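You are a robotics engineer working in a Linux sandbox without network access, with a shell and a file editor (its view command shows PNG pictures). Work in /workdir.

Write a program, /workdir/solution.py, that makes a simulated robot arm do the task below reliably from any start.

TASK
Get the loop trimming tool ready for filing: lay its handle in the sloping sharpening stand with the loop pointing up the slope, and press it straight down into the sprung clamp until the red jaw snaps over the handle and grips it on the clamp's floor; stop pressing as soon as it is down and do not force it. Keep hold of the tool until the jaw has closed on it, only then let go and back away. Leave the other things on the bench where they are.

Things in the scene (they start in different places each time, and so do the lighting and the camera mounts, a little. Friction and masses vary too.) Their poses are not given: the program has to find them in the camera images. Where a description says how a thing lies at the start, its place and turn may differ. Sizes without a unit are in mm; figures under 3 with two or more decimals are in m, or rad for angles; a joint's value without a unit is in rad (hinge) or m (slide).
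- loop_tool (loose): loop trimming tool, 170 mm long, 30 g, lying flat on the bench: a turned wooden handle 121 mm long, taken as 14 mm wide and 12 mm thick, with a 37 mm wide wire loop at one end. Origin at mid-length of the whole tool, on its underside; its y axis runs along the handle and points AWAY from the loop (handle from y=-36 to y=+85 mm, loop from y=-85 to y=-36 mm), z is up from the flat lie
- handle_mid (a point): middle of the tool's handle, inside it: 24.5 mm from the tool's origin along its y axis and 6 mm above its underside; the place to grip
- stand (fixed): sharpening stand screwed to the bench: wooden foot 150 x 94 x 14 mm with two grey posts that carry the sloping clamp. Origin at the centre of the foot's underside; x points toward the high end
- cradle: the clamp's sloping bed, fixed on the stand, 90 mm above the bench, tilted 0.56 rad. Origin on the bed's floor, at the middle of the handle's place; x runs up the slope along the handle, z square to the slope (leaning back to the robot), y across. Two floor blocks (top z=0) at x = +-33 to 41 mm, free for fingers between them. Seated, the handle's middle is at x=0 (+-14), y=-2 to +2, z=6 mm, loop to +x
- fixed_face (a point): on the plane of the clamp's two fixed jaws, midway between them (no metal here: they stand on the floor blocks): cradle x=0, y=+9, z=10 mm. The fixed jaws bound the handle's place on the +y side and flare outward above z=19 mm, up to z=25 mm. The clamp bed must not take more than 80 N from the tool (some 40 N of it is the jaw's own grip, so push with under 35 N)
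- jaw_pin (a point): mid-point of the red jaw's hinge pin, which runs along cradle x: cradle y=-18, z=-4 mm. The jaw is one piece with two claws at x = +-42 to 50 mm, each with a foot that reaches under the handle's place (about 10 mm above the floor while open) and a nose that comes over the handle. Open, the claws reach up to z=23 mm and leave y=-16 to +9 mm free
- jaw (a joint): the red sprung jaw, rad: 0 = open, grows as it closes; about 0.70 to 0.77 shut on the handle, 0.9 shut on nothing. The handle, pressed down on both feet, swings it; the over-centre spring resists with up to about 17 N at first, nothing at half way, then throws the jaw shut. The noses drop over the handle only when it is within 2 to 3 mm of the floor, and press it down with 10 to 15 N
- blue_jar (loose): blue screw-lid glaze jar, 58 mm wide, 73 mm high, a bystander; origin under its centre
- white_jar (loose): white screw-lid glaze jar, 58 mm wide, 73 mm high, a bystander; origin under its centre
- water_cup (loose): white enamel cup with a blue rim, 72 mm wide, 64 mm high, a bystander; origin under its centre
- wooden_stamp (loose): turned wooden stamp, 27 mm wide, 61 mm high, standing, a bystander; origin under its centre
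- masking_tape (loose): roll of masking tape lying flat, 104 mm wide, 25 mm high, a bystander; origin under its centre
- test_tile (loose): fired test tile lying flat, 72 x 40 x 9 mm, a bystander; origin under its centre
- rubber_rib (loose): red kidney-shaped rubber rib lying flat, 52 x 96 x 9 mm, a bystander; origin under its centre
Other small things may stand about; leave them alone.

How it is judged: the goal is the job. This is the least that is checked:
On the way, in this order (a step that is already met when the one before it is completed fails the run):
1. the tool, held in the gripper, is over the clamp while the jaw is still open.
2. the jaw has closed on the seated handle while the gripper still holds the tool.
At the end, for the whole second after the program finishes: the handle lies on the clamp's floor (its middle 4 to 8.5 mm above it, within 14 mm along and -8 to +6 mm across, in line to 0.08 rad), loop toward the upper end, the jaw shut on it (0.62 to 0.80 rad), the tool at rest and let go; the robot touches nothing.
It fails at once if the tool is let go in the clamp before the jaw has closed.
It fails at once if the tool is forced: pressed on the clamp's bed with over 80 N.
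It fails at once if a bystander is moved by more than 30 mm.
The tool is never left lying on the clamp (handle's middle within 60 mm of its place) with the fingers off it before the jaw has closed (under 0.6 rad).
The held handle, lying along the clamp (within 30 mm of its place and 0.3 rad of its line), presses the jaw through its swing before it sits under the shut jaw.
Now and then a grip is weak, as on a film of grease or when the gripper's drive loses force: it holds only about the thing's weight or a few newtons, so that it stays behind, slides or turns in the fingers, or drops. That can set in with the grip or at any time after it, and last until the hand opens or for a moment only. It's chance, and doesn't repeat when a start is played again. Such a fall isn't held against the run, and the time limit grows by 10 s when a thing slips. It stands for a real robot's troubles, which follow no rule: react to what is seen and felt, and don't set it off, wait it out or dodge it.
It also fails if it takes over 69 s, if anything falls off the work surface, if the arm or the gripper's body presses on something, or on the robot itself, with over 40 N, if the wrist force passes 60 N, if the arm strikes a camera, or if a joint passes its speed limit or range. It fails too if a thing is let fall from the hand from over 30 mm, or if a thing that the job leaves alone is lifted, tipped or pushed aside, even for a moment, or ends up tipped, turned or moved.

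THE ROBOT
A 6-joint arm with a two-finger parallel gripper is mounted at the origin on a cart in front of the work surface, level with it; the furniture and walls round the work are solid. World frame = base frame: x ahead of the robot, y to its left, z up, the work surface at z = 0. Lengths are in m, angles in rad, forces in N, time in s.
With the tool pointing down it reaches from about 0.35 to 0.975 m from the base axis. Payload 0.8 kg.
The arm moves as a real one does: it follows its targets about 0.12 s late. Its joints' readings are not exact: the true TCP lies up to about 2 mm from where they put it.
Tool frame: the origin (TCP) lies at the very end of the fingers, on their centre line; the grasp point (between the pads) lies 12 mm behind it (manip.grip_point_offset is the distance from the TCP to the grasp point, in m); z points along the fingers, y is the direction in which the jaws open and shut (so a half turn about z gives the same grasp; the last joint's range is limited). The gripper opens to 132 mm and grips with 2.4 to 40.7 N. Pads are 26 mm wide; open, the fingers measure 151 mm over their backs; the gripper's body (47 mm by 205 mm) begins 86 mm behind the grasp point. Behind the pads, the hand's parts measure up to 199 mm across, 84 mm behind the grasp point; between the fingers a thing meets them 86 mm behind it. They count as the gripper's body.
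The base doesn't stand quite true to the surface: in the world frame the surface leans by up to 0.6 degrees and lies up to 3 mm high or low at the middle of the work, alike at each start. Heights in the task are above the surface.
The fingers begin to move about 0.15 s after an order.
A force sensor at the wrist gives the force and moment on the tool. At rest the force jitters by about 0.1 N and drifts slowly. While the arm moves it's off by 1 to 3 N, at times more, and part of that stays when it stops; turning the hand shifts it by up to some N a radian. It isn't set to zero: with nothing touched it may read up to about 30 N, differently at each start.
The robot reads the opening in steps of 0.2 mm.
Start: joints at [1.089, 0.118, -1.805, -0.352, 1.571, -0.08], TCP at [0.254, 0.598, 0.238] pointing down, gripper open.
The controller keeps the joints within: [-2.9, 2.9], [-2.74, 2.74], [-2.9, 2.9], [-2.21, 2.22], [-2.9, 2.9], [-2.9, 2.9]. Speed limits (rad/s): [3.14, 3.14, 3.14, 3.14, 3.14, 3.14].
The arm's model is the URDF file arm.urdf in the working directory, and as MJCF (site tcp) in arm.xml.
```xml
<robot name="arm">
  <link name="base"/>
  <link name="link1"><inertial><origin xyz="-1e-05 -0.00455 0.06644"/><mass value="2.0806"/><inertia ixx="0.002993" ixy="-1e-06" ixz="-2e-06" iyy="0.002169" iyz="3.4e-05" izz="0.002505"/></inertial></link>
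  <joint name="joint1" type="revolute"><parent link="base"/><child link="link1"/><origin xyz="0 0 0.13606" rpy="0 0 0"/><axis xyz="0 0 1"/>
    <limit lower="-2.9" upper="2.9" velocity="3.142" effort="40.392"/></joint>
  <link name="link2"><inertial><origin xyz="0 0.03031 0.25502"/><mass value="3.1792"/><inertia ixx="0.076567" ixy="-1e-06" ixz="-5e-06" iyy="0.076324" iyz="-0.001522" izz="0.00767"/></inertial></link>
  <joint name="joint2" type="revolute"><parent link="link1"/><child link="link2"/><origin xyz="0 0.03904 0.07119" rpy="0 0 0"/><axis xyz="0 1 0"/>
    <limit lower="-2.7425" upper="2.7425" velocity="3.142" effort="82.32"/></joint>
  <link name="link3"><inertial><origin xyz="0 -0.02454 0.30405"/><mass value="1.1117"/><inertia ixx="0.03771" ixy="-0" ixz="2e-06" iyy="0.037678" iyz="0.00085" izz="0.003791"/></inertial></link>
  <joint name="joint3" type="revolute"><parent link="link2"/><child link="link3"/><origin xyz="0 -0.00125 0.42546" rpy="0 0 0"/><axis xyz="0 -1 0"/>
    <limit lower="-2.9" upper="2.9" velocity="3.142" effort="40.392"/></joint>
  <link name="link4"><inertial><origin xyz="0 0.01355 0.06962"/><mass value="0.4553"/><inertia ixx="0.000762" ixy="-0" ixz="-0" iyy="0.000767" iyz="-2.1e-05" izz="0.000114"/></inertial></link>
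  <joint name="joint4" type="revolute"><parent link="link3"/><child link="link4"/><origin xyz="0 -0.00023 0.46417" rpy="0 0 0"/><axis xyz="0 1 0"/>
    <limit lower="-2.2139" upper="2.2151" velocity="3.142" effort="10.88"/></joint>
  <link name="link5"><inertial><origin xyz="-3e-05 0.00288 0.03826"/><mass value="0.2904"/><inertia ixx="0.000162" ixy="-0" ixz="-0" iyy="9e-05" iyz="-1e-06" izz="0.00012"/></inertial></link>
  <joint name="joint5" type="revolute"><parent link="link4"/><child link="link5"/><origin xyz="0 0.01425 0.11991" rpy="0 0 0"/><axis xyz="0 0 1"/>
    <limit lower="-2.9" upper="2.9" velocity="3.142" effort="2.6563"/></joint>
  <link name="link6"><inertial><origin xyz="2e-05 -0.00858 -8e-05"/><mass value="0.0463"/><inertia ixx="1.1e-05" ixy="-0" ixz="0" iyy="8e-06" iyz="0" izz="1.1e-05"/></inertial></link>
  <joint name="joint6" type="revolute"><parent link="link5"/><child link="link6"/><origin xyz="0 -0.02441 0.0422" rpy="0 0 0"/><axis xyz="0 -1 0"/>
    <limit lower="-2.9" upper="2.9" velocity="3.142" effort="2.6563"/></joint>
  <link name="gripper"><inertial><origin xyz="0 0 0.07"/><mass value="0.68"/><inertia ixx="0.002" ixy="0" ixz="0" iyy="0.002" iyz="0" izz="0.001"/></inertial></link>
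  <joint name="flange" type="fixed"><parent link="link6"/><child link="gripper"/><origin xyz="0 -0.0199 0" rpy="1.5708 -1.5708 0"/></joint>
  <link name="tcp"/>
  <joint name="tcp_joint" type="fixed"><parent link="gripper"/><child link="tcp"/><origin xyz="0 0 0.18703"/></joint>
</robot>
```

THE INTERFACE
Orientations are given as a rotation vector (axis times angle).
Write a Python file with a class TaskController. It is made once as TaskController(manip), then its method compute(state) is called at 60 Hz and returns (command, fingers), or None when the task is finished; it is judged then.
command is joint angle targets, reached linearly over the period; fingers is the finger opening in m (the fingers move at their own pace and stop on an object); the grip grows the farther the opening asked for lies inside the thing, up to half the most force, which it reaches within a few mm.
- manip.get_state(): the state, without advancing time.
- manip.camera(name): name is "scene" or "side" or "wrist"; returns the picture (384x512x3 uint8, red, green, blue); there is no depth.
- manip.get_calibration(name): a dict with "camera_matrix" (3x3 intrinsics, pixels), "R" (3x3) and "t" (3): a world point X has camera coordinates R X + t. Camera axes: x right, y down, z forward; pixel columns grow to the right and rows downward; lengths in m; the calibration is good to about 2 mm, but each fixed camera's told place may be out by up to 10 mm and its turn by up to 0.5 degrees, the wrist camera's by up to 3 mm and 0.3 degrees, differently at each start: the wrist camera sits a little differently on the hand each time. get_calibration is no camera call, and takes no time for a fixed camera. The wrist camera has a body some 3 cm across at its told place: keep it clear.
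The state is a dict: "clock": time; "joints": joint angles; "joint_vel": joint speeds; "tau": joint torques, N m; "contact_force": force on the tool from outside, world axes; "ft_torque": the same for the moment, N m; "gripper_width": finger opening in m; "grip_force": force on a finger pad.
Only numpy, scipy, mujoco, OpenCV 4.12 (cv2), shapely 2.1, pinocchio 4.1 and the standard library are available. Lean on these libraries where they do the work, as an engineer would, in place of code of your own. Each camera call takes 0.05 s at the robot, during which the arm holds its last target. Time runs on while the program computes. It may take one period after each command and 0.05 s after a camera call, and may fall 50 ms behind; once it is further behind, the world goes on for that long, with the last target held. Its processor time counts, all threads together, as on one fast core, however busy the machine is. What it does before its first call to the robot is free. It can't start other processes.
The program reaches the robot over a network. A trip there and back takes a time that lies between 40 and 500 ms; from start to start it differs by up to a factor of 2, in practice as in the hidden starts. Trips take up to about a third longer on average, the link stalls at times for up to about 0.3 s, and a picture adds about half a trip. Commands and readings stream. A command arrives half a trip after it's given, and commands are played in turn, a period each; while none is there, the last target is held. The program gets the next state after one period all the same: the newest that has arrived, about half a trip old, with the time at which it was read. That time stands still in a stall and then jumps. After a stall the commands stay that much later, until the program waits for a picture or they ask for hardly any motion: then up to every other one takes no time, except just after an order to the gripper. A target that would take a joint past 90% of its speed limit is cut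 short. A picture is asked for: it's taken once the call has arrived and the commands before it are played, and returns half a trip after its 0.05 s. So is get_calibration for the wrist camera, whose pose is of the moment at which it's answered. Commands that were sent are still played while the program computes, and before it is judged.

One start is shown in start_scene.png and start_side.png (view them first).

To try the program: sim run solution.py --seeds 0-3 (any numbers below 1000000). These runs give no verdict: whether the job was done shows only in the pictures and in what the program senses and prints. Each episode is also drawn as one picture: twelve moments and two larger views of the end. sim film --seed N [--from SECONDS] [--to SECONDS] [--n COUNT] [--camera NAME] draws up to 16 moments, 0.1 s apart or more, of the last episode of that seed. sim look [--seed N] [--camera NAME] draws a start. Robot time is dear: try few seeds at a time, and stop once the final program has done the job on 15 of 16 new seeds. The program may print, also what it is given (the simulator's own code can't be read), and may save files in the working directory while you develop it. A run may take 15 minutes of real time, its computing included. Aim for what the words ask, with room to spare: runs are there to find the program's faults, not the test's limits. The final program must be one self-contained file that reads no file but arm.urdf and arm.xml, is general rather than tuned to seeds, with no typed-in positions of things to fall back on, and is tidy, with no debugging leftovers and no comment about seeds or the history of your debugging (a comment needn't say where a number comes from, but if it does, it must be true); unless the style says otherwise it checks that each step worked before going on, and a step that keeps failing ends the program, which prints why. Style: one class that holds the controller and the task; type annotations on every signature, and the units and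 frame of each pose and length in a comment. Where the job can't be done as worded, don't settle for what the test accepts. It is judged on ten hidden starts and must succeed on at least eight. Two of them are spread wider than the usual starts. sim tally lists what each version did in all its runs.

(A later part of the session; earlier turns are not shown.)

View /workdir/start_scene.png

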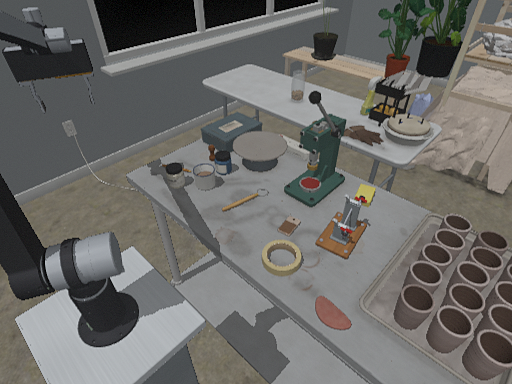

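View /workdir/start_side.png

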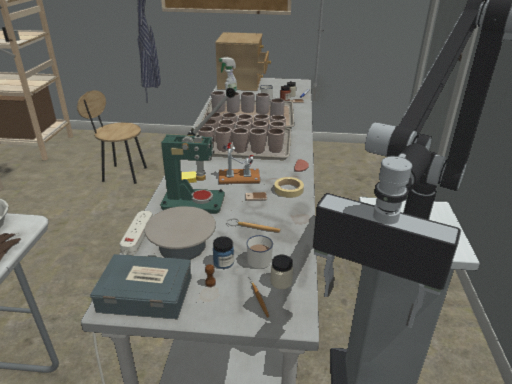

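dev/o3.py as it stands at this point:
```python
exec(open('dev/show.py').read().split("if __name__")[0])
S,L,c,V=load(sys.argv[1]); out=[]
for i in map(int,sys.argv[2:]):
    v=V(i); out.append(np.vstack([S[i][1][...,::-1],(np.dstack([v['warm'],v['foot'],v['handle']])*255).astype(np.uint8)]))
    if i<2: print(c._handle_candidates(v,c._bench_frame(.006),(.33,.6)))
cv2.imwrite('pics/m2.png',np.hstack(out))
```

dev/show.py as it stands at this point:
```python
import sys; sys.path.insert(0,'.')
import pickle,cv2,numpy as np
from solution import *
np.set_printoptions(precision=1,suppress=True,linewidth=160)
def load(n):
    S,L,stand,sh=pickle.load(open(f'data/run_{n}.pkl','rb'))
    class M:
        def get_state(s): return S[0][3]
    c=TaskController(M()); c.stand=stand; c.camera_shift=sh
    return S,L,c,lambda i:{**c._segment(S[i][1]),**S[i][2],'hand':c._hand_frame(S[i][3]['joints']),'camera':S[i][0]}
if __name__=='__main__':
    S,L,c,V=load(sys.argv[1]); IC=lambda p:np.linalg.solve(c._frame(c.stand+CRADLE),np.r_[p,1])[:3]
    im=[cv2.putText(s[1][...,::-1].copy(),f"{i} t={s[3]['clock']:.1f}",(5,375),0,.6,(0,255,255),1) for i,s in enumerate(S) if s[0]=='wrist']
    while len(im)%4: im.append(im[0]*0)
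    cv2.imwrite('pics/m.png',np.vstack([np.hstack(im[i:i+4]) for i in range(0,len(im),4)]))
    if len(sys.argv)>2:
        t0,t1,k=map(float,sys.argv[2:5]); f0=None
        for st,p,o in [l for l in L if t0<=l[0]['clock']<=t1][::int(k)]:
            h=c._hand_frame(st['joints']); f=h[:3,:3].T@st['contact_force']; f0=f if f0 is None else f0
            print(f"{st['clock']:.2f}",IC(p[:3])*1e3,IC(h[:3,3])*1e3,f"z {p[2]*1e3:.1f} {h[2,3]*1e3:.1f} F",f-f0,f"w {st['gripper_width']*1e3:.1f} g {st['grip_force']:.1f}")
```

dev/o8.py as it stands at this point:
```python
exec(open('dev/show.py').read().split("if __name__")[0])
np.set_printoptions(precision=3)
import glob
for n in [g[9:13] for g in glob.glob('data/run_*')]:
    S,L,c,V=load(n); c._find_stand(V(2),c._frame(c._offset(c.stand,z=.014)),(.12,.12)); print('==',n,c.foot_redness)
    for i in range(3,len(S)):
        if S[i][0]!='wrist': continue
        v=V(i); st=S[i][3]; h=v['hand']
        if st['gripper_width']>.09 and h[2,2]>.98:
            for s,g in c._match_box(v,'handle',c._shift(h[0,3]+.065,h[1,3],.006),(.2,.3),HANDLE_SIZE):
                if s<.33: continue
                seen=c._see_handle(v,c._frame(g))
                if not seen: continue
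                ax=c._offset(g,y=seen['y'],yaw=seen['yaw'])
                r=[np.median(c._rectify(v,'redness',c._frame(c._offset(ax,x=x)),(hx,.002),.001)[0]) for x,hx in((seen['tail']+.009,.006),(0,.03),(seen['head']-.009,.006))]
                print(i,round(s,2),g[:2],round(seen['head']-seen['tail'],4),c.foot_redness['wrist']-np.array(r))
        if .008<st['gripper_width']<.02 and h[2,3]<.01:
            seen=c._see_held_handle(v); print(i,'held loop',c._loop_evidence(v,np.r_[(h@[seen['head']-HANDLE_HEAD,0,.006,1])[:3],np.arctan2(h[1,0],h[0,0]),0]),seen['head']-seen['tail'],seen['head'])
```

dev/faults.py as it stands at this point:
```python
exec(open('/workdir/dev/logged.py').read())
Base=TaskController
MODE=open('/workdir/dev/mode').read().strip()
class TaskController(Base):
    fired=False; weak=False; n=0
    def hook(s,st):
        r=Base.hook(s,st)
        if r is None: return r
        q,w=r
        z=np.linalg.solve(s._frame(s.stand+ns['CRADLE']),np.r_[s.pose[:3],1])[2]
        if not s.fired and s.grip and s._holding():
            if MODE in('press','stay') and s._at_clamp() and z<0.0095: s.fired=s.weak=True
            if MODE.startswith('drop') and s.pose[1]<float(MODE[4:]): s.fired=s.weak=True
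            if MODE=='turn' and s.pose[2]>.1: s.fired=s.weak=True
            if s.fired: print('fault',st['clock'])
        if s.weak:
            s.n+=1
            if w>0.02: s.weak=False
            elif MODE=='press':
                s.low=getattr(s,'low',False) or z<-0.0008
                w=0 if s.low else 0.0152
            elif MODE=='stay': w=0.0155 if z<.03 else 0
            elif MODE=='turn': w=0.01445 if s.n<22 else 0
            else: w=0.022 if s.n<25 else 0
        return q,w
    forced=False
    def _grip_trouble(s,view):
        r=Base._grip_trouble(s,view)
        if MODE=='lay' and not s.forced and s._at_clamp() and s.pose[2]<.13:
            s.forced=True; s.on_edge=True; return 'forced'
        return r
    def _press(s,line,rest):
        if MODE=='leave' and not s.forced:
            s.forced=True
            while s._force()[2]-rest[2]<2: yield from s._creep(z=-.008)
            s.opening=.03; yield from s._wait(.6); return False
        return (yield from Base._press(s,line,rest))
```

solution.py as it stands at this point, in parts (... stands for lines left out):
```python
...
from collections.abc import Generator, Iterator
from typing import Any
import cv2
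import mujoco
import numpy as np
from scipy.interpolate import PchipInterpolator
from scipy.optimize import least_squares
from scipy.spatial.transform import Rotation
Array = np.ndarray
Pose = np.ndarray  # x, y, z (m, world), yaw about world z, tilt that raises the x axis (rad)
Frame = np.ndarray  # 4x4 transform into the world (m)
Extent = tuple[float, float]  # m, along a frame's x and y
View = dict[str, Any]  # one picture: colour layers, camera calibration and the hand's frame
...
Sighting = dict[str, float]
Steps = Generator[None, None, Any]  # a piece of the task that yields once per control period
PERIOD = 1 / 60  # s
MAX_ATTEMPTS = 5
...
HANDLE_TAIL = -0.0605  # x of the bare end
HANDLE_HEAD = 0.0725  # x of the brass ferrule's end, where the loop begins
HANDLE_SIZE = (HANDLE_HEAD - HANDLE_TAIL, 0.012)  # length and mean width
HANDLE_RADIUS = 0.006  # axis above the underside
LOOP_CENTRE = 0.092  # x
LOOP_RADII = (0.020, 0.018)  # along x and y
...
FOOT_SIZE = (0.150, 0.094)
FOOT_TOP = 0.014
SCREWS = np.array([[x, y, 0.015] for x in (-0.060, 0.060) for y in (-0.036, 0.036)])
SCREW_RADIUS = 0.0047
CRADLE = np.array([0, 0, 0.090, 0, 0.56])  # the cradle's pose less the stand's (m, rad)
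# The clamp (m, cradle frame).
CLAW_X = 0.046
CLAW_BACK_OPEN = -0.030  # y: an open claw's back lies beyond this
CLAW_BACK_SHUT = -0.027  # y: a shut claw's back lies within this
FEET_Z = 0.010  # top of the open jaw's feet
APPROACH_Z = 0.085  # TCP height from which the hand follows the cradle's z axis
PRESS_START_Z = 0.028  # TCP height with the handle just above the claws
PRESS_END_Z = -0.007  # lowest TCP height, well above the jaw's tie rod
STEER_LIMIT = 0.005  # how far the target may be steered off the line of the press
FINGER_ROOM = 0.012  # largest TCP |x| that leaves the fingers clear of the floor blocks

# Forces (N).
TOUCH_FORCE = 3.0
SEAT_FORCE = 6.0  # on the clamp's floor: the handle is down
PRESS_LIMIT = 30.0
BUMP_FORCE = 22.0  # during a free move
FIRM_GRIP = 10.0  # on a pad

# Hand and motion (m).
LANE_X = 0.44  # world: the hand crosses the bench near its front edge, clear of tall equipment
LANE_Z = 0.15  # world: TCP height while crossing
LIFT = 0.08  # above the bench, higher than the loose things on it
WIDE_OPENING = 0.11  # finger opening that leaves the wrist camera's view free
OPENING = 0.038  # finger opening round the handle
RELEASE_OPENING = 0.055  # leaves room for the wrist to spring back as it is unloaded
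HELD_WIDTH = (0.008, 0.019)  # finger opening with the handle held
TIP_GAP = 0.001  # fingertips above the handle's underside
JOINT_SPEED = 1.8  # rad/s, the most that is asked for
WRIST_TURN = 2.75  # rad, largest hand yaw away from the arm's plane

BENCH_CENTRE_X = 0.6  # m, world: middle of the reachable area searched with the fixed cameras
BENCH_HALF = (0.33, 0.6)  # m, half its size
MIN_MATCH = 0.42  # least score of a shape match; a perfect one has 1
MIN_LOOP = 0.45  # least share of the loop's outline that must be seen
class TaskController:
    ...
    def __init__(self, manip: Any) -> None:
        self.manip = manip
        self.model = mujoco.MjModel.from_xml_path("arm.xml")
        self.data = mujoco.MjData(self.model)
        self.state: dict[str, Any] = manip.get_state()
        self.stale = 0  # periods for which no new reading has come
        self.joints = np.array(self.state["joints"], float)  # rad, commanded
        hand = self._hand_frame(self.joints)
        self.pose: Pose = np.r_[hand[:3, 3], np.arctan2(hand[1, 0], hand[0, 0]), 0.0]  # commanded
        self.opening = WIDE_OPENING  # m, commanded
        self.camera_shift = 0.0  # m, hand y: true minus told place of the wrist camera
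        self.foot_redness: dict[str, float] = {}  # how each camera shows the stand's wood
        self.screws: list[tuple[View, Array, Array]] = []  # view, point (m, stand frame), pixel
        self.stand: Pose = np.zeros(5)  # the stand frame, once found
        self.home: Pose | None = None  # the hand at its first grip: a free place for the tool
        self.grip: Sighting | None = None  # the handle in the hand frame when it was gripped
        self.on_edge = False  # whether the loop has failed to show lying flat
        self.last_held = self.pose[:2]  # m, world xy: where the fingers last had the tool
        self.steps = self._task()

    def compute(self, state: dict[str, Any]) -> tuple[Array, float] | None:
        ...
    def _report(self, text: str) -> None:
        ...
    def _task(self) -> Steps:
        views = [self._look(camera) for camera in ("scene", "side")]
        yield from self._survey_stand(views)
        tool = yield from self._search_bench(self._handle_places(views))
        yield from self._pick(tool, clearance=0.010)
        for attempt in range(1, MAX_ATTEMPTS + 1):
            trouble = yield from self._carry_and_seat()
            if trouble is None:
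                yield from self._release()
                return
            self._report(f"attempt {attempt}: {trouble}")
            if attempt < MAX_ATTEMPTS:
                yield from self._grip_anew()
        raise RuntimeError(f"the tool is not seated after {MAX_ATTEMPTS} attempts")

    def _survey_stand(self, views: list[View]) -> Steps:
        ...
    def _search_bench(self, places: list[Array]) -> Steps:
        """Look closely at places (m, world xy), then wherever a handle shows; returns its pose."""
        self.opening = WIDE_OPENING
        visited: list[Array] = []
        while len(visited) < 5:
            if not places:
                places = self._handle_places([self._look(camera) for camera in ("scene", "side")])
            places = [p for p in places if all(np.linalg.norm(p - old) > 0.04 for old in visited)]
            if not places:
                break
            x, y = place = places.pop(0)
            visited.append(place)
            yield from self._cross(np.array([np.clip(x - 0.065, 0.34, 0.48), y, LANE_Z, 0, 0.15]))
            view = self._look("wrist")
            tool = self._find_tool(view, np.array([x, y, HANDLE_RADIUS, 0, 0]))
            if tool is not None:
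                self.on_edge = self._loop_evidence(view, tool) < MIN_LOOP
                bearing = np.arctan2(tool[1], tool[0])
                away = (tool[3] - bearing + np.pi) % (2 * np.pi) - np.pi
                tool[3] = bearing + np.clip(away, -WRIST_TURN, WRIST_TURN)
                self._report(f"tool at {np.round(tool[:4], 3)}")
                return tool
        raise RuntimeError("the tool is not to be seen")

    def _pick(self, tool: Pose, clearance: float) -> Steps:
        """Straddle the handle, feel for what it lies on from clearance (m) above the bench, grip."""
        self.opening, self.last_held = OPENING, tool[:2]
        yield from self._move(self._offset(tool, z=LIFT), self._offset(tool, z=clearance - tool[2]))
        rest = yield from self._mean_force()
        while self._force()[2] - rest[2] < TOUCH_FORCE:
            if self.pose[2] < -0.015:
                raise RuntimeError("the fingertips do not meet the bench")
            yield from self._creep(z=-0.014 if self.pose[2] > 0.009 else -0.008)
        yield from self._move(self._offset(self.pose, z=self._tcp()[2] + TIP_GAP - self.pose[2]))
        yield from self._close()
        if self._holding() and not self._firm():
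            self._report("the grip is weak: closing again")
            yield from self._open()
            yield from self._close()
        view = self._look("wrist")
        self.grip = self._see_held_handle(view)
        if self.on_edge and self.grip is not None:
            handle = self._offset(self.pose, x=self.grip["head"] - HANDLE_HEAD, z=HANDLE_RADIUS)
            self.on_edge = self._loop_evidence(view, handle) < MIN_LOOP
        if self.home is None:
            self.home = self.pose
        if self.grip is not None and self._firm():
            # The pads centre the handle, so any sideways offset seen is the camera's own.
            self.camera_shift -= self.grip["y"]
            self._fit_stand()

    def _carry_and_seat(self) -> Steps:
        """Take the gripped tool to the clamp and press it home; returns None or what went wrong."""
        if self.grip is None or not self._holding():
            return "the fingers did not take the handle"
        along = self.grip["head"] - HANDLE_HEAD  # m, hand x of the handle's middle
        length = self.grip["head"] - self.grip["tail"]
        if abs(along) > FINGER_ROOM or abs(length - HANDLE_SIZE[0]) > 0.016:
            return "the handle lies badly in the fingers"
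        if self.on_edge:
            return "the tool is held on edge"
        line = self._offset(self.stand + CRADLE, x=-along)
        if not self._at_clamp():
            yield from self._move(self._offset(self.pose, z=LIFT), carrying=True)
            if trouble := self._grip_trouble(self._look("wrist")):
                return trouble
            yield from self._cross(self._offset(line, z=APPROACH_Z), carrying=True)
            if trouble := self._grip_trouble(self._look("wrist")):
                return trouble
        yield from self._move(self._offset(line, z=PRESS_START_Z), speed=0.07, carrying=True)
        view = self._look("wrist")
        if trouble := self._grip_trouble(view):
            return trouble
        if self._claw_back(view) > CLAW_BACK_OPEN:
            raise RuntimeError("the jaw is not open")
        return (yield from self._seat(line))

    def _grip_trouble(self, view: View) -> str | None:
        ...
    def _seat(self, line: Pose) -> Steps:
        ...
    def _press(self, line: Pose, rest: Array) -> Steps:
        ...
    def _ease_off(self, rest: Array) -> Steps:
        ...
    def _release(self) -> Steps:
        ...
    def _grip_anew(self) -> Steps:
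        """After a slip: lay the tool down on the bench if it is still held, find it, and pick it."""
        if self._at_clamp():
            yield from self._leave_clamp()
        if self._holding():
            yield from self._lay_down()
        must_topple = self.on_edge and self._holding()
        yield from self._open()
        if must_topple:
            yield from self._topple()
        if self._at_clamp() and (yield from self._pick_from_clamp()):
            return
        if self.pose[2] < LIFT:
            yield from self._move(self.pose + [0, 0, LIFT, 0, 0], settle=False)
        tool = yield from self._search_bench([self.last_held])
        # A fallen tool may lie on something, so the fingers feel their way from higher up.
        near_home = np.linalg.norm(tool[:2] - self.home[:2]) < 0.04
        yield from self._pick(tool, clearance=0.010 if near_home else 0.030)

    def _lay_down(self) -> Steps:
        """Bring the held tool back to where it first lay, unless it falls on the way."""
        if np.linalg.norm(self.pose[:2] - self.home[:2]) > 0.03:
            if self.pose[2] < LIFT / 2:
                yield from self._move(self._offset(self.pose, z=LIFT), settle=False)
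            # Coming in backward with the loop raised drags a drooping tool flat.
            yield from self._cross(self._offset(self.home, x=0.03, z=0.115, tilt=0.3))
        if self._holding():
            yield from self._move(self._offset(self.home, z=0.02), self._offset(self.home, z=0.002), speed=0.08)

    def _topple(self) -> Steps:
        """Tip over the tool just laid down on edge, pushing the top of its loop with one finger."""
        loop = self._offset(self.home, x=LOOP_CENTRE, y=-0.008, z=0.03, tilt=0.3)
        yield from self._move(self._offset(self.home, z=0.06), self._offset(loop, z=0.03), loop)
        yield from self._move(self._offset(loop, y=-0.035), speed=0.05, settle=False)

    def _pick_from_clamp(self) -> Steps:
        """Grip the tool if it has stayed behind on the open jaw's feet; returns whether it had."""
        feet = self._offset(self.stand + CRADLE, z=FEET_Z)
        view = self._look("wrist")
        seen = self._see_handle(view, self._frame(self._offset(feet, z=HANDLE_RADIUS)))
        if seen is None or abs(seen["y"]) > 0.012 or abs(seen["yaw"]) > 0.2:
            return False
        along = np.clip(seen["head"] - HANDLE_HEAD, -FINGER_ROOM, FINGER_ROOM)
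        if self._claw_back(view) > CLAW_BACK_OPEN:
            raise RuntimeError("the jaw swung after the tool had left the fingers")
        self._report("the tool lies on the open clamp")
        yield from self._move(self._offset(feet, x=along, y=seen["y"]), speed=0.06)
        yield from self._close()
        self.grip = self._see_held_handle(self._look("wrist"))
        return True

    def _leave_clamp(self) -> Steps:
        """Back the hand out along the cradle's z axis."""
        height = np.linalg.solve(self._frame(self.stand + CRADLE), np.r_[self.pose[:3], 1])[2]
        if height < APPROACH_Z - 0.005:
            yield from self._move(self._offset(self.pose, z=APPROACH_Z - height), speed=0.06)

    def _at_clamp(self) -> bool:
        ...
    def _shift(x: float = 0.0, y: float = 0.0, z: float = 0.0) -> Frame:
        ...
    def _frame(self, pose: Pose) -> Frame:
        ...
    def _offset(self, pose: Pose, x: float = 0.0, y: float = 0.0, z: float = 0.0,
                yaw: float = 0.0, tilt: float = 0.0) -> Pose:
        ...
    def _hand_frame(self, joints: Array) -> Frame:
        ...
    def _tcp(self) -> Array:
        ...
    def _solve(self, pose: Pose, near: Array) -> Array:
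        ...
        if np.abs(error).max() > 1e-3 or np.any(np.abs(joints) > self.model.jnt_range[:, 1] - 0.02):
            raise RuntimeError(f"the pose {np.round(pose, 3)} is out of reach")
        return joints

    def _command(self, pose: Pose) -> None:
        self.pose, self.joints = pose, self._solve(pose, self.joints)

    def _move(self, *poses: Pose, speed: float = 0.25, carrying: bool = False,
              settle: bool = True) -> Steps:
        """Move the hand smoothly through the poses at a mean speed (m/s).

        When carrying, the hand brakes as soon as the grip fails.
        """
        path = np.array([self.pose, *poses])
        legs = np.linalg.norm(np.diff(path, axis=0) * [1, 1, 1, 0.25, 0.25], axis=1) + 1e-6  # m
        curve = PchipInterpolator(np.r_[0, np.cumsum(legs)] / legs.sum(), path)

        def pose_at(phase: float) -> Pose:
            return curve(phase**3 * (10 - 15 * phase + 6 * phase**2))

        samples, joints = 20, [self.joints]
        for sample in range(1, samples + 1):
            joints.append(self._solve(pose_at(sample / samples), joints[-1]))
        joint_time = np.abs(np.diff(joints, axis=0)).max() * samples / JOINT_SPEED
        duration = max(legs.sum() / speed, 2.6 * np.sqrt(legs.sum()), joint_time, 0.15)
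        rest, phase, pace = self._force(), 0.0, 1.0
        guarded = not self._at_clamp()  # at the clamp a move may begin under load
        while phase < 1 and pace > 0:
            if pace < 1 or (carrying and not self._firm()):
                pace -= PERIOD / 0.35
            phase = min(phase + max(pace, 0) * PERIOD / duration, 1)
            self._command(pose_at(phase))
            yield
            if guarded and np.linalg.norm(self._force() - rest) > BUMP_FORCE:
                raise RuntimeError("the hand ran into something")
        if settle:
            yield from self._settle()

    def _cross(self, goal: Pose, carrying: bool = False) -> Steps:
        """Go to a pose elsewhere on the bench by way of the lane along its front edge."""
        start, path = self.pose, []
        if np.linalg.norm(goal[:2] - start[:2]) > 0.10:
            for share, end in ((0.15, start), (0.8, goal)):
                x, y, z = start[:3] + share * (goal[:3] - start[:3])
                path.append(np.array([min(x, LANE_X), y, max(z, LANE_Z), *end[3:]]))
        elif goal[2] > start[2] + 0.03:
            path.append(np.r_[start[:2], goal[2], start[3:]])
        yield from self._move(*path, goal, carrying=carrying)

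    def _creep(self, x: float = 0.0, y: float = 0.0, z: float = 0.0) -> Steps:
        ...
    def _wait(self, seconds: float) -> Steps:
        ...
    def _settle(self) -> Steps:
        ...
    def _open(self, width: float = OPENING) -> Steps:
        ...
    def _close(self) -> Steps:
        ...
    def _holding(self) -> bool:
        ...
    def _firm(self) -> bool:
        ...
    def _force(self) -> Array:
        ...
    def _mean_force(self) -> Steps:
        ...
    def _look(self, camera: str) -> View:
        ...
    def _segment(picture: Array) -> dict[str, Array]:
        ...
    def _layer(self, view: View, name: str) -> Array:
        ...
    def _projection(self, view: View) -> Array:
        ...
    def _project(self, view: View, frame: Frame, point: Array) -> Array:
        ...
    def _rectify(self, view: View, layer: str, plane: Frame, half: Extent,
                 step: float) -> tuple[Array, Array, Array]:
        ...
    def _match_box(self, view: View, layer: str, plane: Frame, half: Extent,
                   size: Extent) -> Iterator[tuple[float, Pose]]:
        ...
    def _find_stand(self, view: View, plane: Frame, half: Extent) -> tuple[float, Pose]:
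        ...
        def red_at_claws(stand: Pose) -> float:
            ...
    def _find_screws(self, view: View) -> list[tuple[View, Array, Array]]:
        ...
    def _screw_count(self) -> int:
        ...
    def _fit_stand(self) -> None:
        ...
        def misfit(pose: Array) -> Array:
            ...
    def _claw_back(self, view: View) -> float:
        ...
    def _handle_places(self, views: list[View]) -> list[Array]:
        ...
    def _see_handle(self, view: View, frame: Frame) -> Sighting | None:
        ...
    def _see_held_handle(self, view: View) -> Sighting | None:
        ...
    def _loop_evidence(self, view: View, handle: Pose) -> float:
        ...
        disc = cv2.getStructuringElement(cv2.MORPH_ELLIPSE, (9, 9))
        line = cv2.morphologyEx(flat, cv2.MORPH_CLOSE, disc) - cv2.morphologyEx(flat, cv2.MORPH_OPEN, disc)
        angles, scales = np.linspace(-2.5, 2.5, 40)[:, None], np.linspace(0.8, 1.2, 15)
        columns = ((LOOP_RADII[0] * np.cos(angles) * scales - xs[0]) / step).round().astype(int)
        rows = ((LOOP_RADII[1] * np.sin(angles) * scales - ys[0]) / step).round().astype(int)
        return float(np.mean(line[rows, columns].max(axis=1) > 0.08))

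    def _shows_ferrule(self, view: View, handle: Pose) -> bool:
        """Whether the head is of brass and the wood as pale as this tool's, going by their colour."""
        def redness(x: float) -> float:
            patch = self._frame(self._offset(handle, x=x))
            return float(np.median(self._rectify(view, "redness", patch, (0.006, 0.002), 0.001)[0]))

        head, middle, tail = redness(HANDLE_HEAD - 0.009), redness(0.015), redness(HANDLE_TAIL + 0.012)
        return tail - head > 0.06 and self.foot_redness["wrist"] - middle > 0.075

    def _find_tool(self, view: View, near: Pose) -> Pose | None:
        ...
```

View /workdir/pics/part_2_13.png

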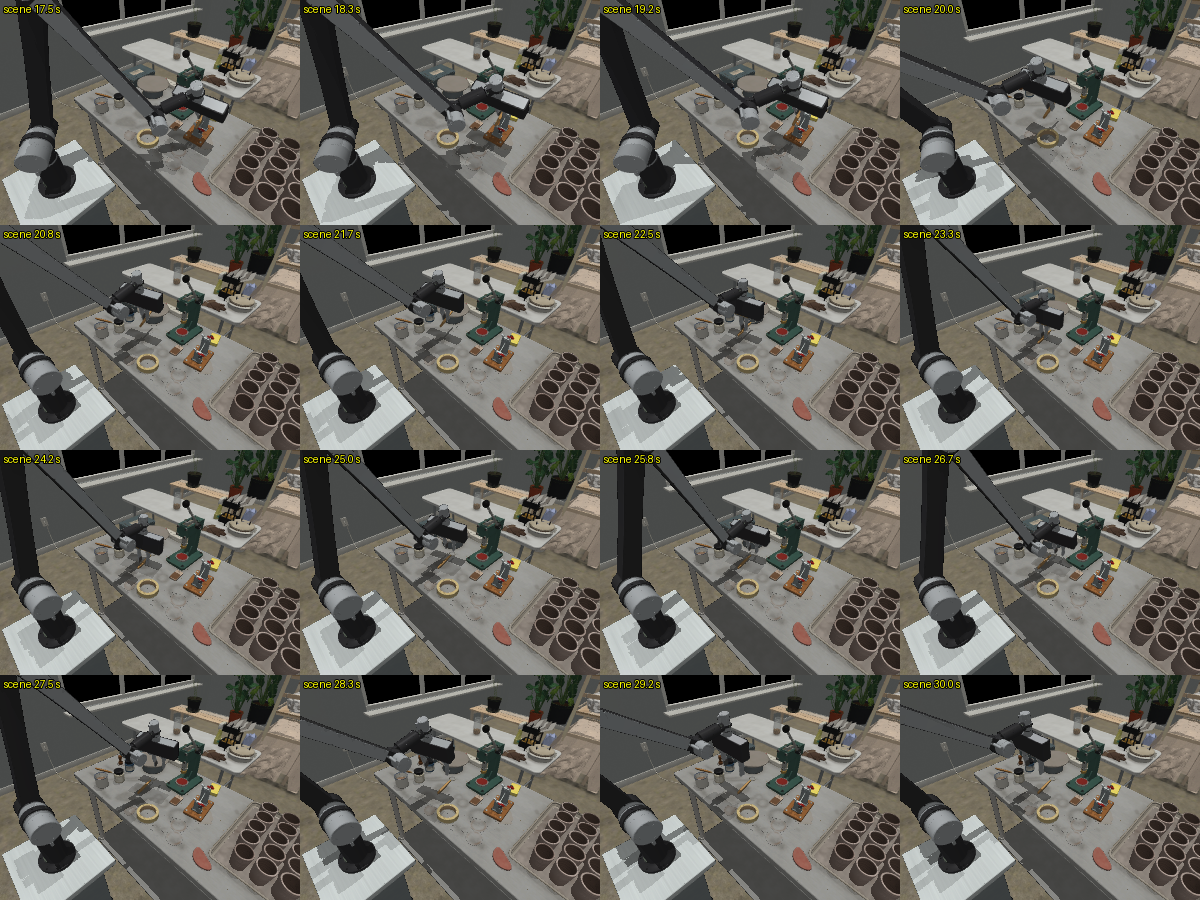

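```bash
cd /workdir; python - <<'E'
exec(open('dev/ed.py').read())
a=s.index("    def _pick_from_clamp"); b=s.index("    def _leave_clamp"); s=s[:a]+s[b:]
rep('''        if self._at_clamp() and (yield from self._pick_from_clamp()):
            return
''','')
rep('''        if not self._at_clamp():
            yield from self._move(self._offset(self.pose, z=LIFT), carrying=True)
            if trouble := self._grip_trouble(self._look("wrist")):
                return trouble
            yield from self._cross(self._offset(line, z=APPROACH_Z), carrying=True)
            if trouble := self._grip_trouble(self._look("wrist")):
                return trouble
''','''        yield from self._move(self._offset(self.pose, z=LIFT), carrying=True)
        if trouble := self._grip_trouble(self._look("wrist")):
            return trouble
        yield from self._cross(self._offset(line, z=APPROACH_Z), carrying=True)
        if trouble := self._grip_trouble(self._look("wrist")):
            return trouble
''')
rep('''        tool = yield from self._search_bench(self._handle_places(views))
        yield from self._pick(tool, clearance=0.010)
''','''        tool, view = yield from self._search_bench(self._handle_places(views))
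        self.home = self._offset(tool, z=-tool[2])
        yield from self._pick(tool, view)
''')
rep('''then wherever a handle shows; returns its pose."""''','''then wherever a handle shows.

        Returns the handle frame's pose and the wrist view it was found in.
        """''')
rep('''                return tool
''','''                return tool, view
''')
a=s.index("    def _pick("); b=s.index("        yield from self._close()\n        if self._holding() and not")
s=s[:a]+'''    def _pick(self, tool: Pose, view: View) -> Steps:
        """Straddle the handle, feel for the bench with the fingertips, and grip."""
        self.grip_along, opening = self._choose_grip(view, tool)
        self.opening, self.last_held = opening, tool[:2]
        # Away from its first place the tool may lie on something: feel the way from higher up.
        at_home = np.linalg.norm(tool[:2] - self.home[:2]) < 0.03
        place = self._offset(tool, x=self.grip_along, z=-tool[2])
        yield from self._move(self._offset(place, z=LIFT), self._offset(place, z=0.011 if at_home else 0.032))
        rest = yield from self._mean_force()
        while self._force()[2] - rest[2] < TOUCH_FORCE:
            if self.pose[2] < -0.015:
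                raise RuntimeError("the fingertips do not meet the bench")
            yield from self._creep(z=-0.014 if self.pose[2] > 0.009 else -0.008)
        height = self._tcp()[2]  # m, world
        on_bench = height < 0.008
        if on_bench and at_home:
            self.home[2] = height
        # On anything but the bench the fingertips rise well clear, so as not to drag it.
        yield from self._move(np.r_[self.pose[:2], height + (TIP_GAP if on_bench else 0.004), self.pose[3:]])
'''+s[b:]
rep('''            yield from self._open()
            yield from self._close()''','''            yield from self._open(opening)
            yield from self._close()''')
rep('''        if self.home is None:
            self.home = self.pose
''','')
rep('''  # the hand at its first grip: a free place for the tool''','''  # on the bench under the handle's first place, which is free''')
rep('''        self.on_edge = False''','''        self.grip_along = 0.0  # m, handle x at which it was gripped
        self.on_edge = False''')
rep('''        tool = yield from self._search_bench([self.last_held])
        # A fallen tool may lie on something, so the fingers feel their way from higher up.
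        near_home = np.linalg.norm(tool[:2] - self.home[:2]) < 0.04
        yield from self._pick(tool, clearance=0.010 if near_home else 0.030)
''','''        tool, view = yield from self._search_bench([self.last_held])
        yield from self._pick(tool, view)
''')
a=s.index("        if np.linalg.norm(self.pose[:2] - self.home[:2]) > 0.03:"); b=s.index("    def _topple")
s=s[:a]+'''        place = self._offset(self.home, x=self.grip_along)
        if np.linalg.norm(self.pose[:2] - place[:2]) > 0.03:
            if self.pose[2] < LIFT / 2:
                yield from self._move(self._offset(self.pose, z=LIFT), settle=False)
            # Coming in backward with the loop raised drags a drooping tool flat.
            yield from self._cross(self._offset(place, x=0.03, z=0.115, tilt=0.3))
        if self._holding():
            yield from self._move(self._offset(place, z=0.02), self._offset(place, z=0.003), speed=0.08)

'''+s[b:]
rep("yield from self._move(self._offset(self.home, z=0.06), self","yield from self._move(self._offset(self.pose, z=0.06), self")
rep('''    def _shows_ferrule''','''    def _choose_grip(self, view: View, tool: Pose) -> tuple[float, float]:
        """Handle x (m) and finger opening (m) at which the fingers miss the things beside it."""
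        flat, xs, ys = self._rectify(view, "warm", self._frame(tool), (0.07, 0.04), 0.001)

        def cost(grip: tuple[float, float]) -> float:
            along, opening = grip
            beside = (np.abs(ys) > 0.011) & (np.abs(ys) < opening / 2 + 0.012)
            clutter = flat[np.ix_(beside, np.abs(xs - along) < 0.016)].mean()
            return max(clutter - 0.02, 0) + 0.5 * abs(along) + 0.1 * (OPENING - opening)

        places = (0.0, -0.008, 0.008, -0.025, 0.025, -0.045, 0.045)
        return min(((along, opening) for along in places for opening in (OPENING, NARROW_OPENING)), key=cost)

    def _shows_ferrule''')
rep("RELEASE_OPENING =","NARROW_OPENING = 0.027  # the same, where something lies close beside it\nRELEASE_OPENING =")
save()
E
python - <<'E'
exec(open('dev/show.py').read().split("if __name__")[0])
import glob
for n in [g[9:13] for g in glob.glob('data/run_*')]:
    S,L,c,V=load(n); c._find_stand(V(2),c._frame(c._offset(c.stand,z=.014)),(.12,.12)); c.home=1; o=[]
    for i in range(3,len(S)):
        if S[i][0]=='wrist' and S[i][3]['gripper_width']>.09:
            v=V(i); h=v['hand']; t=c._find_tool(v,np.array([h[0,3]+.065,h[1,3],.006,0,0])); o.append((i,None if t is None else c._choose_grip(v,t)))
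    print(n,o)
E
sed -n 85,330p solution.py
```

```text
ba9b [(3, (0.0, 0.038))]
e0bf [(3, (0.0, 0.038)), (7, None)]
35df [(3, None), (4, (0.0, 0.038))]
34fd [(3, (0.0, 0.038))]
bfa8 [(3, (0.0, 0.038)), (8, (0.0, 0.038))]
9fe2 [(3, (0.0, 0.038))]
9e33 [(3, (0.0, 0.038))]
e451 [(3, (0.0, 0.038))]
e65c [(3, (0.0, 0.038))]
f53f [(3, (0.0, 0.038))]
faf5 [(3, None), (4, (0.0, 0.038))]
d88b [(3, (0.0, 0.038)), (11, None), (14, None), (15, None), (18, None)]
2ce0 [(3, (0.0, 0.038)), (10, (-0.045, 0.027)), (12, (-0.008, 0.027)), (14, (-0.025, 0.027)), (16, None), (19, None)]
acb7 [(3, (0.0, 0.038)), (7, (0.0, 0.038))]

class TaskController:
    """Finds the stand and the tool, seats the tool by feel, and grips it anew if it slips."""

    def __init__(self, manip: Any) -> None:
        self.manip = manip
        self.model = mujoco.MjModel.from_xml_path("arm.xml")
        self.data = mujoco.MjData(self.model)
        self.state: dict[str, Any] = manip.get_state()
        self.stale = 0  # periods for which no new reading has come
        self.joints = np.array(self.state["joints"], float)  # rad, commanded
        hand = self._hand_frame(self.joints)
        self.pose: Pose = np.r_[hand[:3, 3], np.arctan2(hand[1, 0], hand[0, 0]), 0.0]  # commanded
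        self.opening = WIDE_OPENING  # m, commanded
        self.camera_shift = 0.0  # m, hand y: true minus told place of the wrist camera
        self.foot_redness: dict[str, float] = {}  # how each camera shows the stand's wood
        self.screws: list[tuple[View, Array, Array]] = []  # view, point (m, stand frame), pixel
        self.stand: Pose = np.zeros(5)  # the stand frame, once found
        self.home: Pose | None = None  # on the bench under the handle's first place, which is free
        self.grip: Sighting | None = None  # the handle in the hand frame when it was gripped
        self.grip_along = 0.0  # m, handle x at which it was gripped
        self.on_edge = False  # whether the loop has failed to show lying flat
        self.last_held = self.pose[:2]  # m, world xy: where the fingers last had the tool
        self.steps = self._task()

    def compute(self, state: dict[str, Any]) -> tuple[Array, float] | None:
        """Advance the task by one period; returns joint targets (rad) and finger opening (m)."""
        self.stale = self.stale + 1 if state["clock"] <= self.state["clock"] else 0
        self.state = state
        if self._holding():
            self.last_held = self._tcp()[:2]
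        try:
            next(self.steps)
        except StopIteration:
            return None
        except RuntimeError as reason:
            self._report(f"giving up: {reason}")
            return None
        return self.joints.copy(), self.opening

    def _report(self, text: str) -> None:
        print(f"[{self.state['clock']:4.1f} s] {text}")

    # ---------------------------------------------------------------- the task

    def _task(self) -> Steps:
        views = [self._look(camera) for camera in ("scene", "side")]
        yield from self._survey_stand(views)
        tool, view = yield from self._search_bench(self._handle_places(views))
        self.home = self._offset(tool, z=-tool[2])
        yield from self._pick(tool, view)
        for attempt in range(1, MAX_ATTEMPTS + 1):
            trouble = yield from self._carry_and_seat()
            if trouble is None:
                yield from self._release()
                return
            self._report(f"attempt {attempt}: {trouble}")
            if attempt < MAX_ATTEMPTS:
                yield from self._grip_anew()
        raise RuntimeError(f"the tool is not seated after {MAX_ATTEMPTS} attempts")

    def _survey_stand(self, views: list[View]) -> Steps:
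        """Find the stand in the fixed cameras' views, then measure it with the wrist camera."""
        plane = self._shift(x=BENCH_CENTRE_X, z=FOOT_TOP)
        found = [self._find_stand(view, plane, BENCH_HALF) for view in views]
        found = [stand for score, stand in found if score >= MIN_MATCH]
        if not found:
            raise RuntimeError("the stand is not to be seen")
        self.stand = found[0]
        # TCP x and z (m, stand frame) and tilt from which the clamp leaves the screws in sight
        for x, z, tilt in ((-0.115, 0.175, 0.3), (-0.10, 0.18, 0.2), (-0.08, 0.18, 0.1)):
            yield from self._cross(self._offset(self.stand, x=x, z=z, tilt=tilt))
            view = self._look("wrist")
            plane = self._frame(self._offset(self.stand, z=FOOT_TOP))
            score, stand = self._find_stand(view, plane, (0.12, 0.12))
            if score >= MIN_MATCH:
                self.stand = stand
                self.screws += self._find_screws(view)
            if self._screw_count() >= 3:
                break
        self._fit_stand()
        self._report(f"stand at {np.round(self.stand[:4], 3)}")

    def _search_bench(self, places: list[Array]) -> Steps:
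        """Look closely at places (m, world xy), then wherever a handle shows.

        Returns the handle frame's pose and the wrist view it was found in.
        """
        self.opening = WIDE_OPENING
        visited: list[Array] = []
        while len(visited) < 5:
            if not places:
                places = self._handle_places([self._look(camera) for camera in ("scene", "side")])
            places = [p for p in places if all(np.linalg.norm(p - old) > 0.04 for old in visited)]
            if not places:
                break
            x, y = place = places.pop(0)
            visited.append(place)
            yield from self._cross(np.array([np.clip(x - 0.065, 0.34, 0.48), y, LANE_Z, 0, 0.15]))
            view = self._look("wrist")
            tool = self._find_tool(view, np.array([x, y, HANDLE_RADIUS, 0, 0]))
            if tool is not None:
                self.on_edge = self._loop_evidence(view, tool) < MIN_LOOP
                bearing = np.arctan2(tool[1], tool[0])
                away = (tool[3] - bearing + np.pi) % (2 * np.pi) - np.pi
                tool[3] = bearing + np.clip(away, -WRIST_TURN, WRIST_TURN)
                self._report(f"tool at {np.round(tool[:4], 3)}")
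                return tool, view
        raise RuntimeError("the tool is not to be seen")

    def _pick(self, tool: Pose, view: View) -> Steps:
        """Straddle the handle, feel for the bench with the fingertips, and grip."""
        self.grip_along, opening = self._choose_grip(view, tool)
        self.opening, self.last_held = opening, tool[:2]
        # Away from its first place the tool may lie on something: feel the way from higher up.
        at_home = np.linalg.norm(tool[:2] - self.home[:2]) < 0.03
        place = self._offset(tool, x=self.grip_along, z=-tool[2])
        yield from self._move(self._offset(place, z=LIFT), self._offset(place, z=0.011 if at_home else 0.032))
        rest = yield from self._mean_force()
        while self._force()[2] - rest[2] < TOUCH_FORCE:
            if self.pose[2] < -0.015:
                raise RuntimeError("the fingertips do not meet the bench")
            yield from self._creep(z=-0.014 if self.pose[2] > 0.009 else -0.008)
        height = self._tcp()[2]  # m, world
        on_bench = height < 0.008
        if on_bench and at_home:
            self.home[2] = height
        # On anything but the bench the fingertips rise well clear, so as not to drag it.
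        yield from self._move(np.r_[self.pose[:2], height + (TIP_GAP if on_bench else 0.004), self.pose[3:]])
        yield from self._close()
        if self._holding() and not self._firm():
            self._report("the grip is weak: closing again")
            yield from self._open(opening)
            yield from self._close()
        view = self._look("wrist")
        self.grip = self._see_held_handle(view)
        if self.on_edge and self.grip is not None:
            handle = self._offset(self.pose, x=self.grip["head"] - HANDLE_HEAD, z=HANDLE_RADIUS)
            self.on_edge = self._loop_evidence(view, handle) < MIN_LOOP
        if self.grip is not None and self._firm():
            # The pads centre the handle, so any sideways offset seen is the camera's own.
            self.camera_shift -= self.grip["y"]
            self._fit_stand()

    def _carry_and_seat(self) -> Steps:
        """Take the gripped tool to the clamp and press it home; returns None or what went wrong."""
        if self.grip is None or not self._holding():
            return "the fingers did not take the handle"
        along = self.grip["head"] - HANDLE_HEAD  # m, hand x of the handle's middle
        length = self.grip["head"] - self.grip["tail"]
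        if abs(along) > FINGER_ROOM or abs(length - HANDLE_SIZE[0]) > 0.016:
            return "the handle lies badly in the fingers"
        if self.on_edge:
            return "the tool is held on edge"
        line = self._offset(self.stand + CRADLE, x=-along)
        yield from self._move(self._offset(self.pose, z=LIFT), carrying=True)
        if trouble := self._grip_trouble(self._look("wrist")):
            return trouble
        yield from self._cross(self._offset(line, z=APPROACH_Z), carrying=True)
        if trouble := self._grip_trouble(self._look("wrist")):
            return trouble
        yield from self._move(self._offset(line, z=PRESS_START_Z), speed=0.07, carrying=True)
        view = self._look("wrist")
        if trouble := self._grip_trouble(view):
            return trouble
        if self._claw_back(view) > CLAW_BACK_OPEN:
            raise RuntimeError("the jaw is not open")
        return (yield from self._seat(line))

    def _grip_trouble(self, view: View) -> str | None:
        """What is wrong with the grip, if anything, by the fingers' readings and a wrist view."""
        if not self._holding():
            return "the tool is gone from the fingers"
        if not self._firm():
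            return "the grip has gone weak"
        seen = self._see_held_handle(view)
        tolerances = {"tail": 0.007, "head": 0.004, "girth": 0.001}  # m
        if seen is None or any(abs(seen[key] - self.grip[key]) > most for key, most in tolerances.items()):
            return "the tool has moved in the fingers"
        return None

    def _seat(self, line: Pose) -> Steps:
        """Press along a pose's z axis until the jaw is seen shut; returns None or what went wrong."""
        rest = yield from self._mean_force()
        for _ in range(3):
            down = yield from self._press(line, rest)
            yield from self._ease_off(rest)
            back = self._claw_back(self._look("wrist"))
            # Without the feel of the floor, the picture alone must leave no doubt.
            if back > CLAW_BACK_SHUT + (0 if down else 0.002) and self._holding():
                self._report("the jaw has shut on the handle")
                return None
            if not down:
                break
        if back > CLAW_BACK_OPEN:
            raise RuntimeError("the jaw has swung but not shut on the held handle")
        return "the press left the jaw open"

    def _press(self, line: Pose, rest: Array) -> Steps:
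        """Press until the handle is felt to be down (True), or it slips or jams (False).

        rest is the wrist force (N, hand frame) with nothing touched.
        """
        to_line = np.linalg.inv(self._frame(line))
        contact, peak = None, 0.0  # TCP z (m, along the line) at the first touch; most force (N)
        times, heights = [], []  # s; TCP z (m, along the line)
        while self._holding():
            x, y, z, _ = to_line @ np.r_[self._tcp(), 1]
            force = self._force() - rest
            peak = max(peak, force[2])
            if contact is None and force[2] > TOUCH_FORCE:
                contact = z
            times.append(self.state["clock"])
            heights.append(z)
            halted = np.interp(times[-1] - 0.15, times, heights) - z < 0.0003
            if contact is not None and contact - z > 0.75 * FEET_Z and halted and force[2] > SEAT_FORCE:
                self._report(f"handle down after {1000 * (contact - z):.1f} mm, peak {peak:.0f} N")
                return True
            unresisted = z < 0 and peak < SEAT_FORCE
            if unresisted or z < PRESS_END_Z or np.linalg.norm(force) > PRESS_LIMIT:
                break
            # The wrist gives way under load: steer back onto the line, but yield to the jaws.
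            give = force[:2] - np.clip(force[:2], -4, 4)
            aim = (to_line @ np.r_[self.pose[:3], 1])[:2]
            steer = -np.array([0.6 * x, 2.0 * y]) + 0.001 * give  # m/s
            steer[(np.abs(aim) > STEER_LIMIT) & (steer * aim > 0)] = 0
            yield from self._creep(*steer, z=-0.014 if z > FEET_Z + 0.008 else -0.005)
        return False

    def _ease_off(self, rest: Array) -> Steps:
        """Stop pressing: draw the target back until the wrist force is near rest (N, hand frame)."""
        start = self._tcp()
        yield from self._move(np.r_[start, self.pose[3:]], settle=False)
        while self._force()[2] - rest[2] > SEAT_FORCE and np.linalg.norm(self.pose[:3] - start) < 0.008:
            yield from self._creep(z=0.008)
        yield from self._wait(0.25)

    def _release(self) -> Steps:
        """Let go, back away, and check that the tool stayed in the clamp."""
        yield from self._open(RELEASE_OPENING)
        yield from self._leave_clamp()
        view = self._look("wrist")
        seen = self._see_handle(view, self._frame(self._offset(self.stand + CRADLE, z=HANDLE_RADIUS)))
        if seen is None or self._claw_back(view) < CLAW_BACK_SHUT:
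            raise RuntimeError("the tool did not stay under the jaw")
        along, across, yaw = seen["head"] - HANDLE_HEAD, seen["y"], seen["yaw"]
```

```bash
cd /workdir; python - <<'E'
exec(open('dev/ed.py').read())
a=s.index("        yield from self._move(self._offset(self.pose, z=LIFT), carrying=True)"); b=s.index("        if self._claw_back(view) > CLAW_BACK_OPEN:\n            raise RuntimeError(\"the jaw is not open")
s=s[:a]+'''        legs = ((self._offset(self.pose, z=LIFT), SPEED), (self._offset(line, z=APPROACH_Z), SPEED),
                (self._offset(line, z=PRESS_START_Z), SLOW_SPEED))
        for goal, speed in legs:
            arrived = False
            while not arrived:
                arrived = yield from self._cross(goal, speed, carrying=True)
                view = self._look("wrist")
                if trouble := self._grip_trouble(view):
                    return trouble
'''+s[b:]
rep("JOINT_SPEED =","SPEED = 0.25  # m/s, mean over a move\nSLOW_SPEED = 0.06  # m/s, near the clamp or the bench\nJOINT_SPEED =")
rep("speed: float = 0.25, carrying","speed: float = SPEED, carrying")
rep("When carrying, the hand brakes as soon as the grip fails.","When carrying, the hand brakes as soon as the grip fails. Returns whether it arrived.")
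rep('''            yield from self._settle()

    def _cross(self, goal: Pose, carrying: bool = False) -> Steps:
        """Go to a pose elsewhere on the bench by way of the lane along its front edge."""''','''            yield from self._settle()
        return phase >= 1

    def _cross(self, goal: Pose, speed: float = SPEED, carrying: bool = False) -> Steps:
        """Like _move, but a long way leads along the bench's front edge, and a short one rises first."""''')
rep('''        elif goal[2] > start[2] + 0.03:''','''        elif goal[2] > start[2] + 0.03 and distance > 0.02:''')
rep('''        if np.linalg.norm(goal[:2] - start[:2]) > 0.10:''','''        distance = np.linalg.norm(goal[:2] - start[:2])
        if distance > 0.10:''')
rep("        yield from self._move(*path, goal, carrying=carrying)","        return (yield from self._move(*path, goal, speed=speed, carrying=carrying))")
rep("z=0.003), speed=0.08)","z=0.003), speed=SLOW_SPEED)")
rep("speed=0.05, settle","speed=SLOW_SPEED, settle")
rep("- height), speed=0.06)","- height), speed=SLOW_SPEED)")
rep('''        times, heights = [], []  # s; TCP z (m, along the line)
''','''        times, heights = [], []  # s; TCP z (m, along the line)
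        # Going lower than this (m, along the line) means the fingers are sliding over the handle.
        lowest = min(-0.002, (to_line @ np.r_[self._tcp(), 1])[2] - 0.005)
''')
rep('''            unresisted = z < 0 and peak < SEAT_FORCE
            if unresisted or z < PRESS_END_Z or np''','''            if force[2] > SPRING_FORCE:
                lowest = min(lowest, z - FEET_Z - 0.002)
            if z < max(lowest, PRESS_END_Z) or np''')
rep("PRESS_END_Z = -0.007  # lowest TCP height, well above the jaw's tie rod","PRESS_END_Z = -0.016  # lowest TCP height, just above the jaw's tie rod")
rep("PRESS_LIMIT =","SPRING_FORCE = 10.0  # on the jaw's feet: the spring is being pressed\nPRESS_LIMIT =")
rep('''        self.grip_along, opening = self._choose_grip(view, tool)
        self.opening, self.last_held = opening, tool[:2]
        # Away from its first place the tool may lie on something: feel the way from higher up.
        at_home = np.linalg.norm(tool[:2] - self.home[:2]) < 0.03
''','''        # Away from its first place the tool may lie on or against something. It may then be taken
        # off centre, to be laid down again, and the fingers feel their way from higher up.
        at_home = np.linalg.norm(tool[:2] - self.home[:2]) < 0.03
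        self.grip_along, opening = self._choose_grip(view, tool, 0.008 if at_home else 0.045)
        self.opening, self.last_held = opening, tool[:2]
''')
rep('''tool: Pose) -> tuple[float, float]:
        """Handle x (m) and finger opening (m) at which the fingers miss the things beside it."""''','''tool: Pose, reach: float) -> tuple[float, float]:
        """Handle x within reach (m) and finger opening (m) that miss the things beside the tool."""''')
rep("places = (0.0, -0.008, 0.008, -0.025, 0.025, -0.045, 0.045)","places = np.linspace(-reach, reach, 13)")
rep("        yield from self._carry","        yield from self._carry") if False else None
rep("found = [stand for score, stand in found if score >= MIN_MATCH]","found = [stand for score, stand in matches if score >= MIN_MATCH]")
rep("found = [self._find_stand(view, plane, BENCH_HALF) for view in views]","matches = [self._find_stand(view, plane, BENCH_HALF) for view in views]")
save()
s=open('dev/faults.py').read()
s=s.replace("        r=Base.hook(s,st)\n","""        if MODE=='dip' and s.grip and s.pose[1]<0 and getattr(s,'k',0)<4:
            s.k=getattr(s,'k',0)+1; st=dict(st,grip_force=3.); print('dip',st['clock'])
        r=Base.hook(s,st)
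""")
open('dev/faults.py','w').write(s)
E
echo dip > dev/mode; sim run dev/faults.py --seeds 15; echo drop-0.02 > dev/mode; sim run dev/faults.py --seeds 16; echo drop-0.17 > dev/mode; sim run dev/faults.py --seeds 17
```

```text
seed 15: ran (28.97 s, 0.64 s of it while the program computed)
  peaks (forces smoothed over 0.04 s; joint_speed as a share of its limit): {'wrist_N': 17.1, 'joint_speed': 0.58}
  printed:
    [ 4.9 s] stand at [ 0.535 -0.179  0.001 -0.28 ]
    [ 7.4 s] tool at [ 0.438 -0.003  0.006 -0.145]
    dip 12.775
    dip 12.7917
    dip 12.8083
    dip 12.825
    [24.5 s] handle down after 10.4 mm, peak 18 N
    [25.2 s] the jaw has shut on the handle
    [27.6 s] done: the tool is clamped at -2.0 mm along, +1.8 mm across, +0.000 rad
    data/run_231d.pkl
seed 15 drawn, picture: /workdir/pics/film_19_15.png
1 run
seed 16: ran (69.85 s, 0.85 s of it while the program computed)
  peaks (forces smoothed over 0.04 s; joint_speed as a share of its limit): {'wrist_N': 12.51, 'joint_speed': 0.55}
  printed:
    [ 4.9 s] stand at [ 0.563 -0.264  0.001  0.111]
    [ 7.7 s] tool at [0.436 0.152 0.006 0.423]
    fault 15.7083
    [17.5 s] attempt 1: the tool is gone from the fingers
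    [19.5 s] tool at [ 0.501 -0.203  0.006  0.12 ]
    [25.9 s] attempt 2: the handle lies badly in the fingers
    [37.2 s] tool at [0.438 0.152 0.006 0.422]
    [42.9 s] attempt 3: the tool is held on edge
    [50.6 s] tool at [0.438 0.152 0.006 0.421]
    [55.8 s] attempt 4: the tool is held on edge
    [63.2 s] tool at [0.439 0.151 0.006 0.419]
    [68.4 s] attempt 5: the tool is held on edge
    [68.4 s] giving up: the tool is not seated after 5 attempts
    data/run_6e3b.pkl
seed 16 drawn, picture: /workdir/pics/film_20_16.png
1 run
seed 17: ran (56.26 s, 0.74 s of it while the program computed)
  peaks (forces smoothed over 0.04 s; joint_speed as a share of its limit): {'wrist_N': 26.85, 'joint_speed': 0.6}
  printed:
    [ 4.9 s] stand at [ 0.583 -0.3    0.003 -0.089]
    [ 7.4 s] tool at [0.424 0.085 0.006 0.138]
    fault 14.9333
    [16.3 s] attempt 1: the tool is gone from the fingers
    [18.1 s] tool at [ 0.438 -0.285  0.006 -0.01 ]
    [24.4 s] the grip is weak: closing again
    [26.9 s] attempt 2: the tool has moved in the fingers
    [34.8 s] tool at [0.431 0.085 0.006 0.137]
    [40.2 s] the grip is weak: closing again
    [51.6 s] handle down after 10.8 mm, peak 19 N
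    [52.7 s] the jaw has shut on the handle
    [54.9 s] done: the tool is clamped at -2.5 mm along, +2.8 mm across, +0.004 rad
    data/run_6a2f.pkl
seed 17 drawn, picture: /workdir/pics/film_21_17.png
1 run
```

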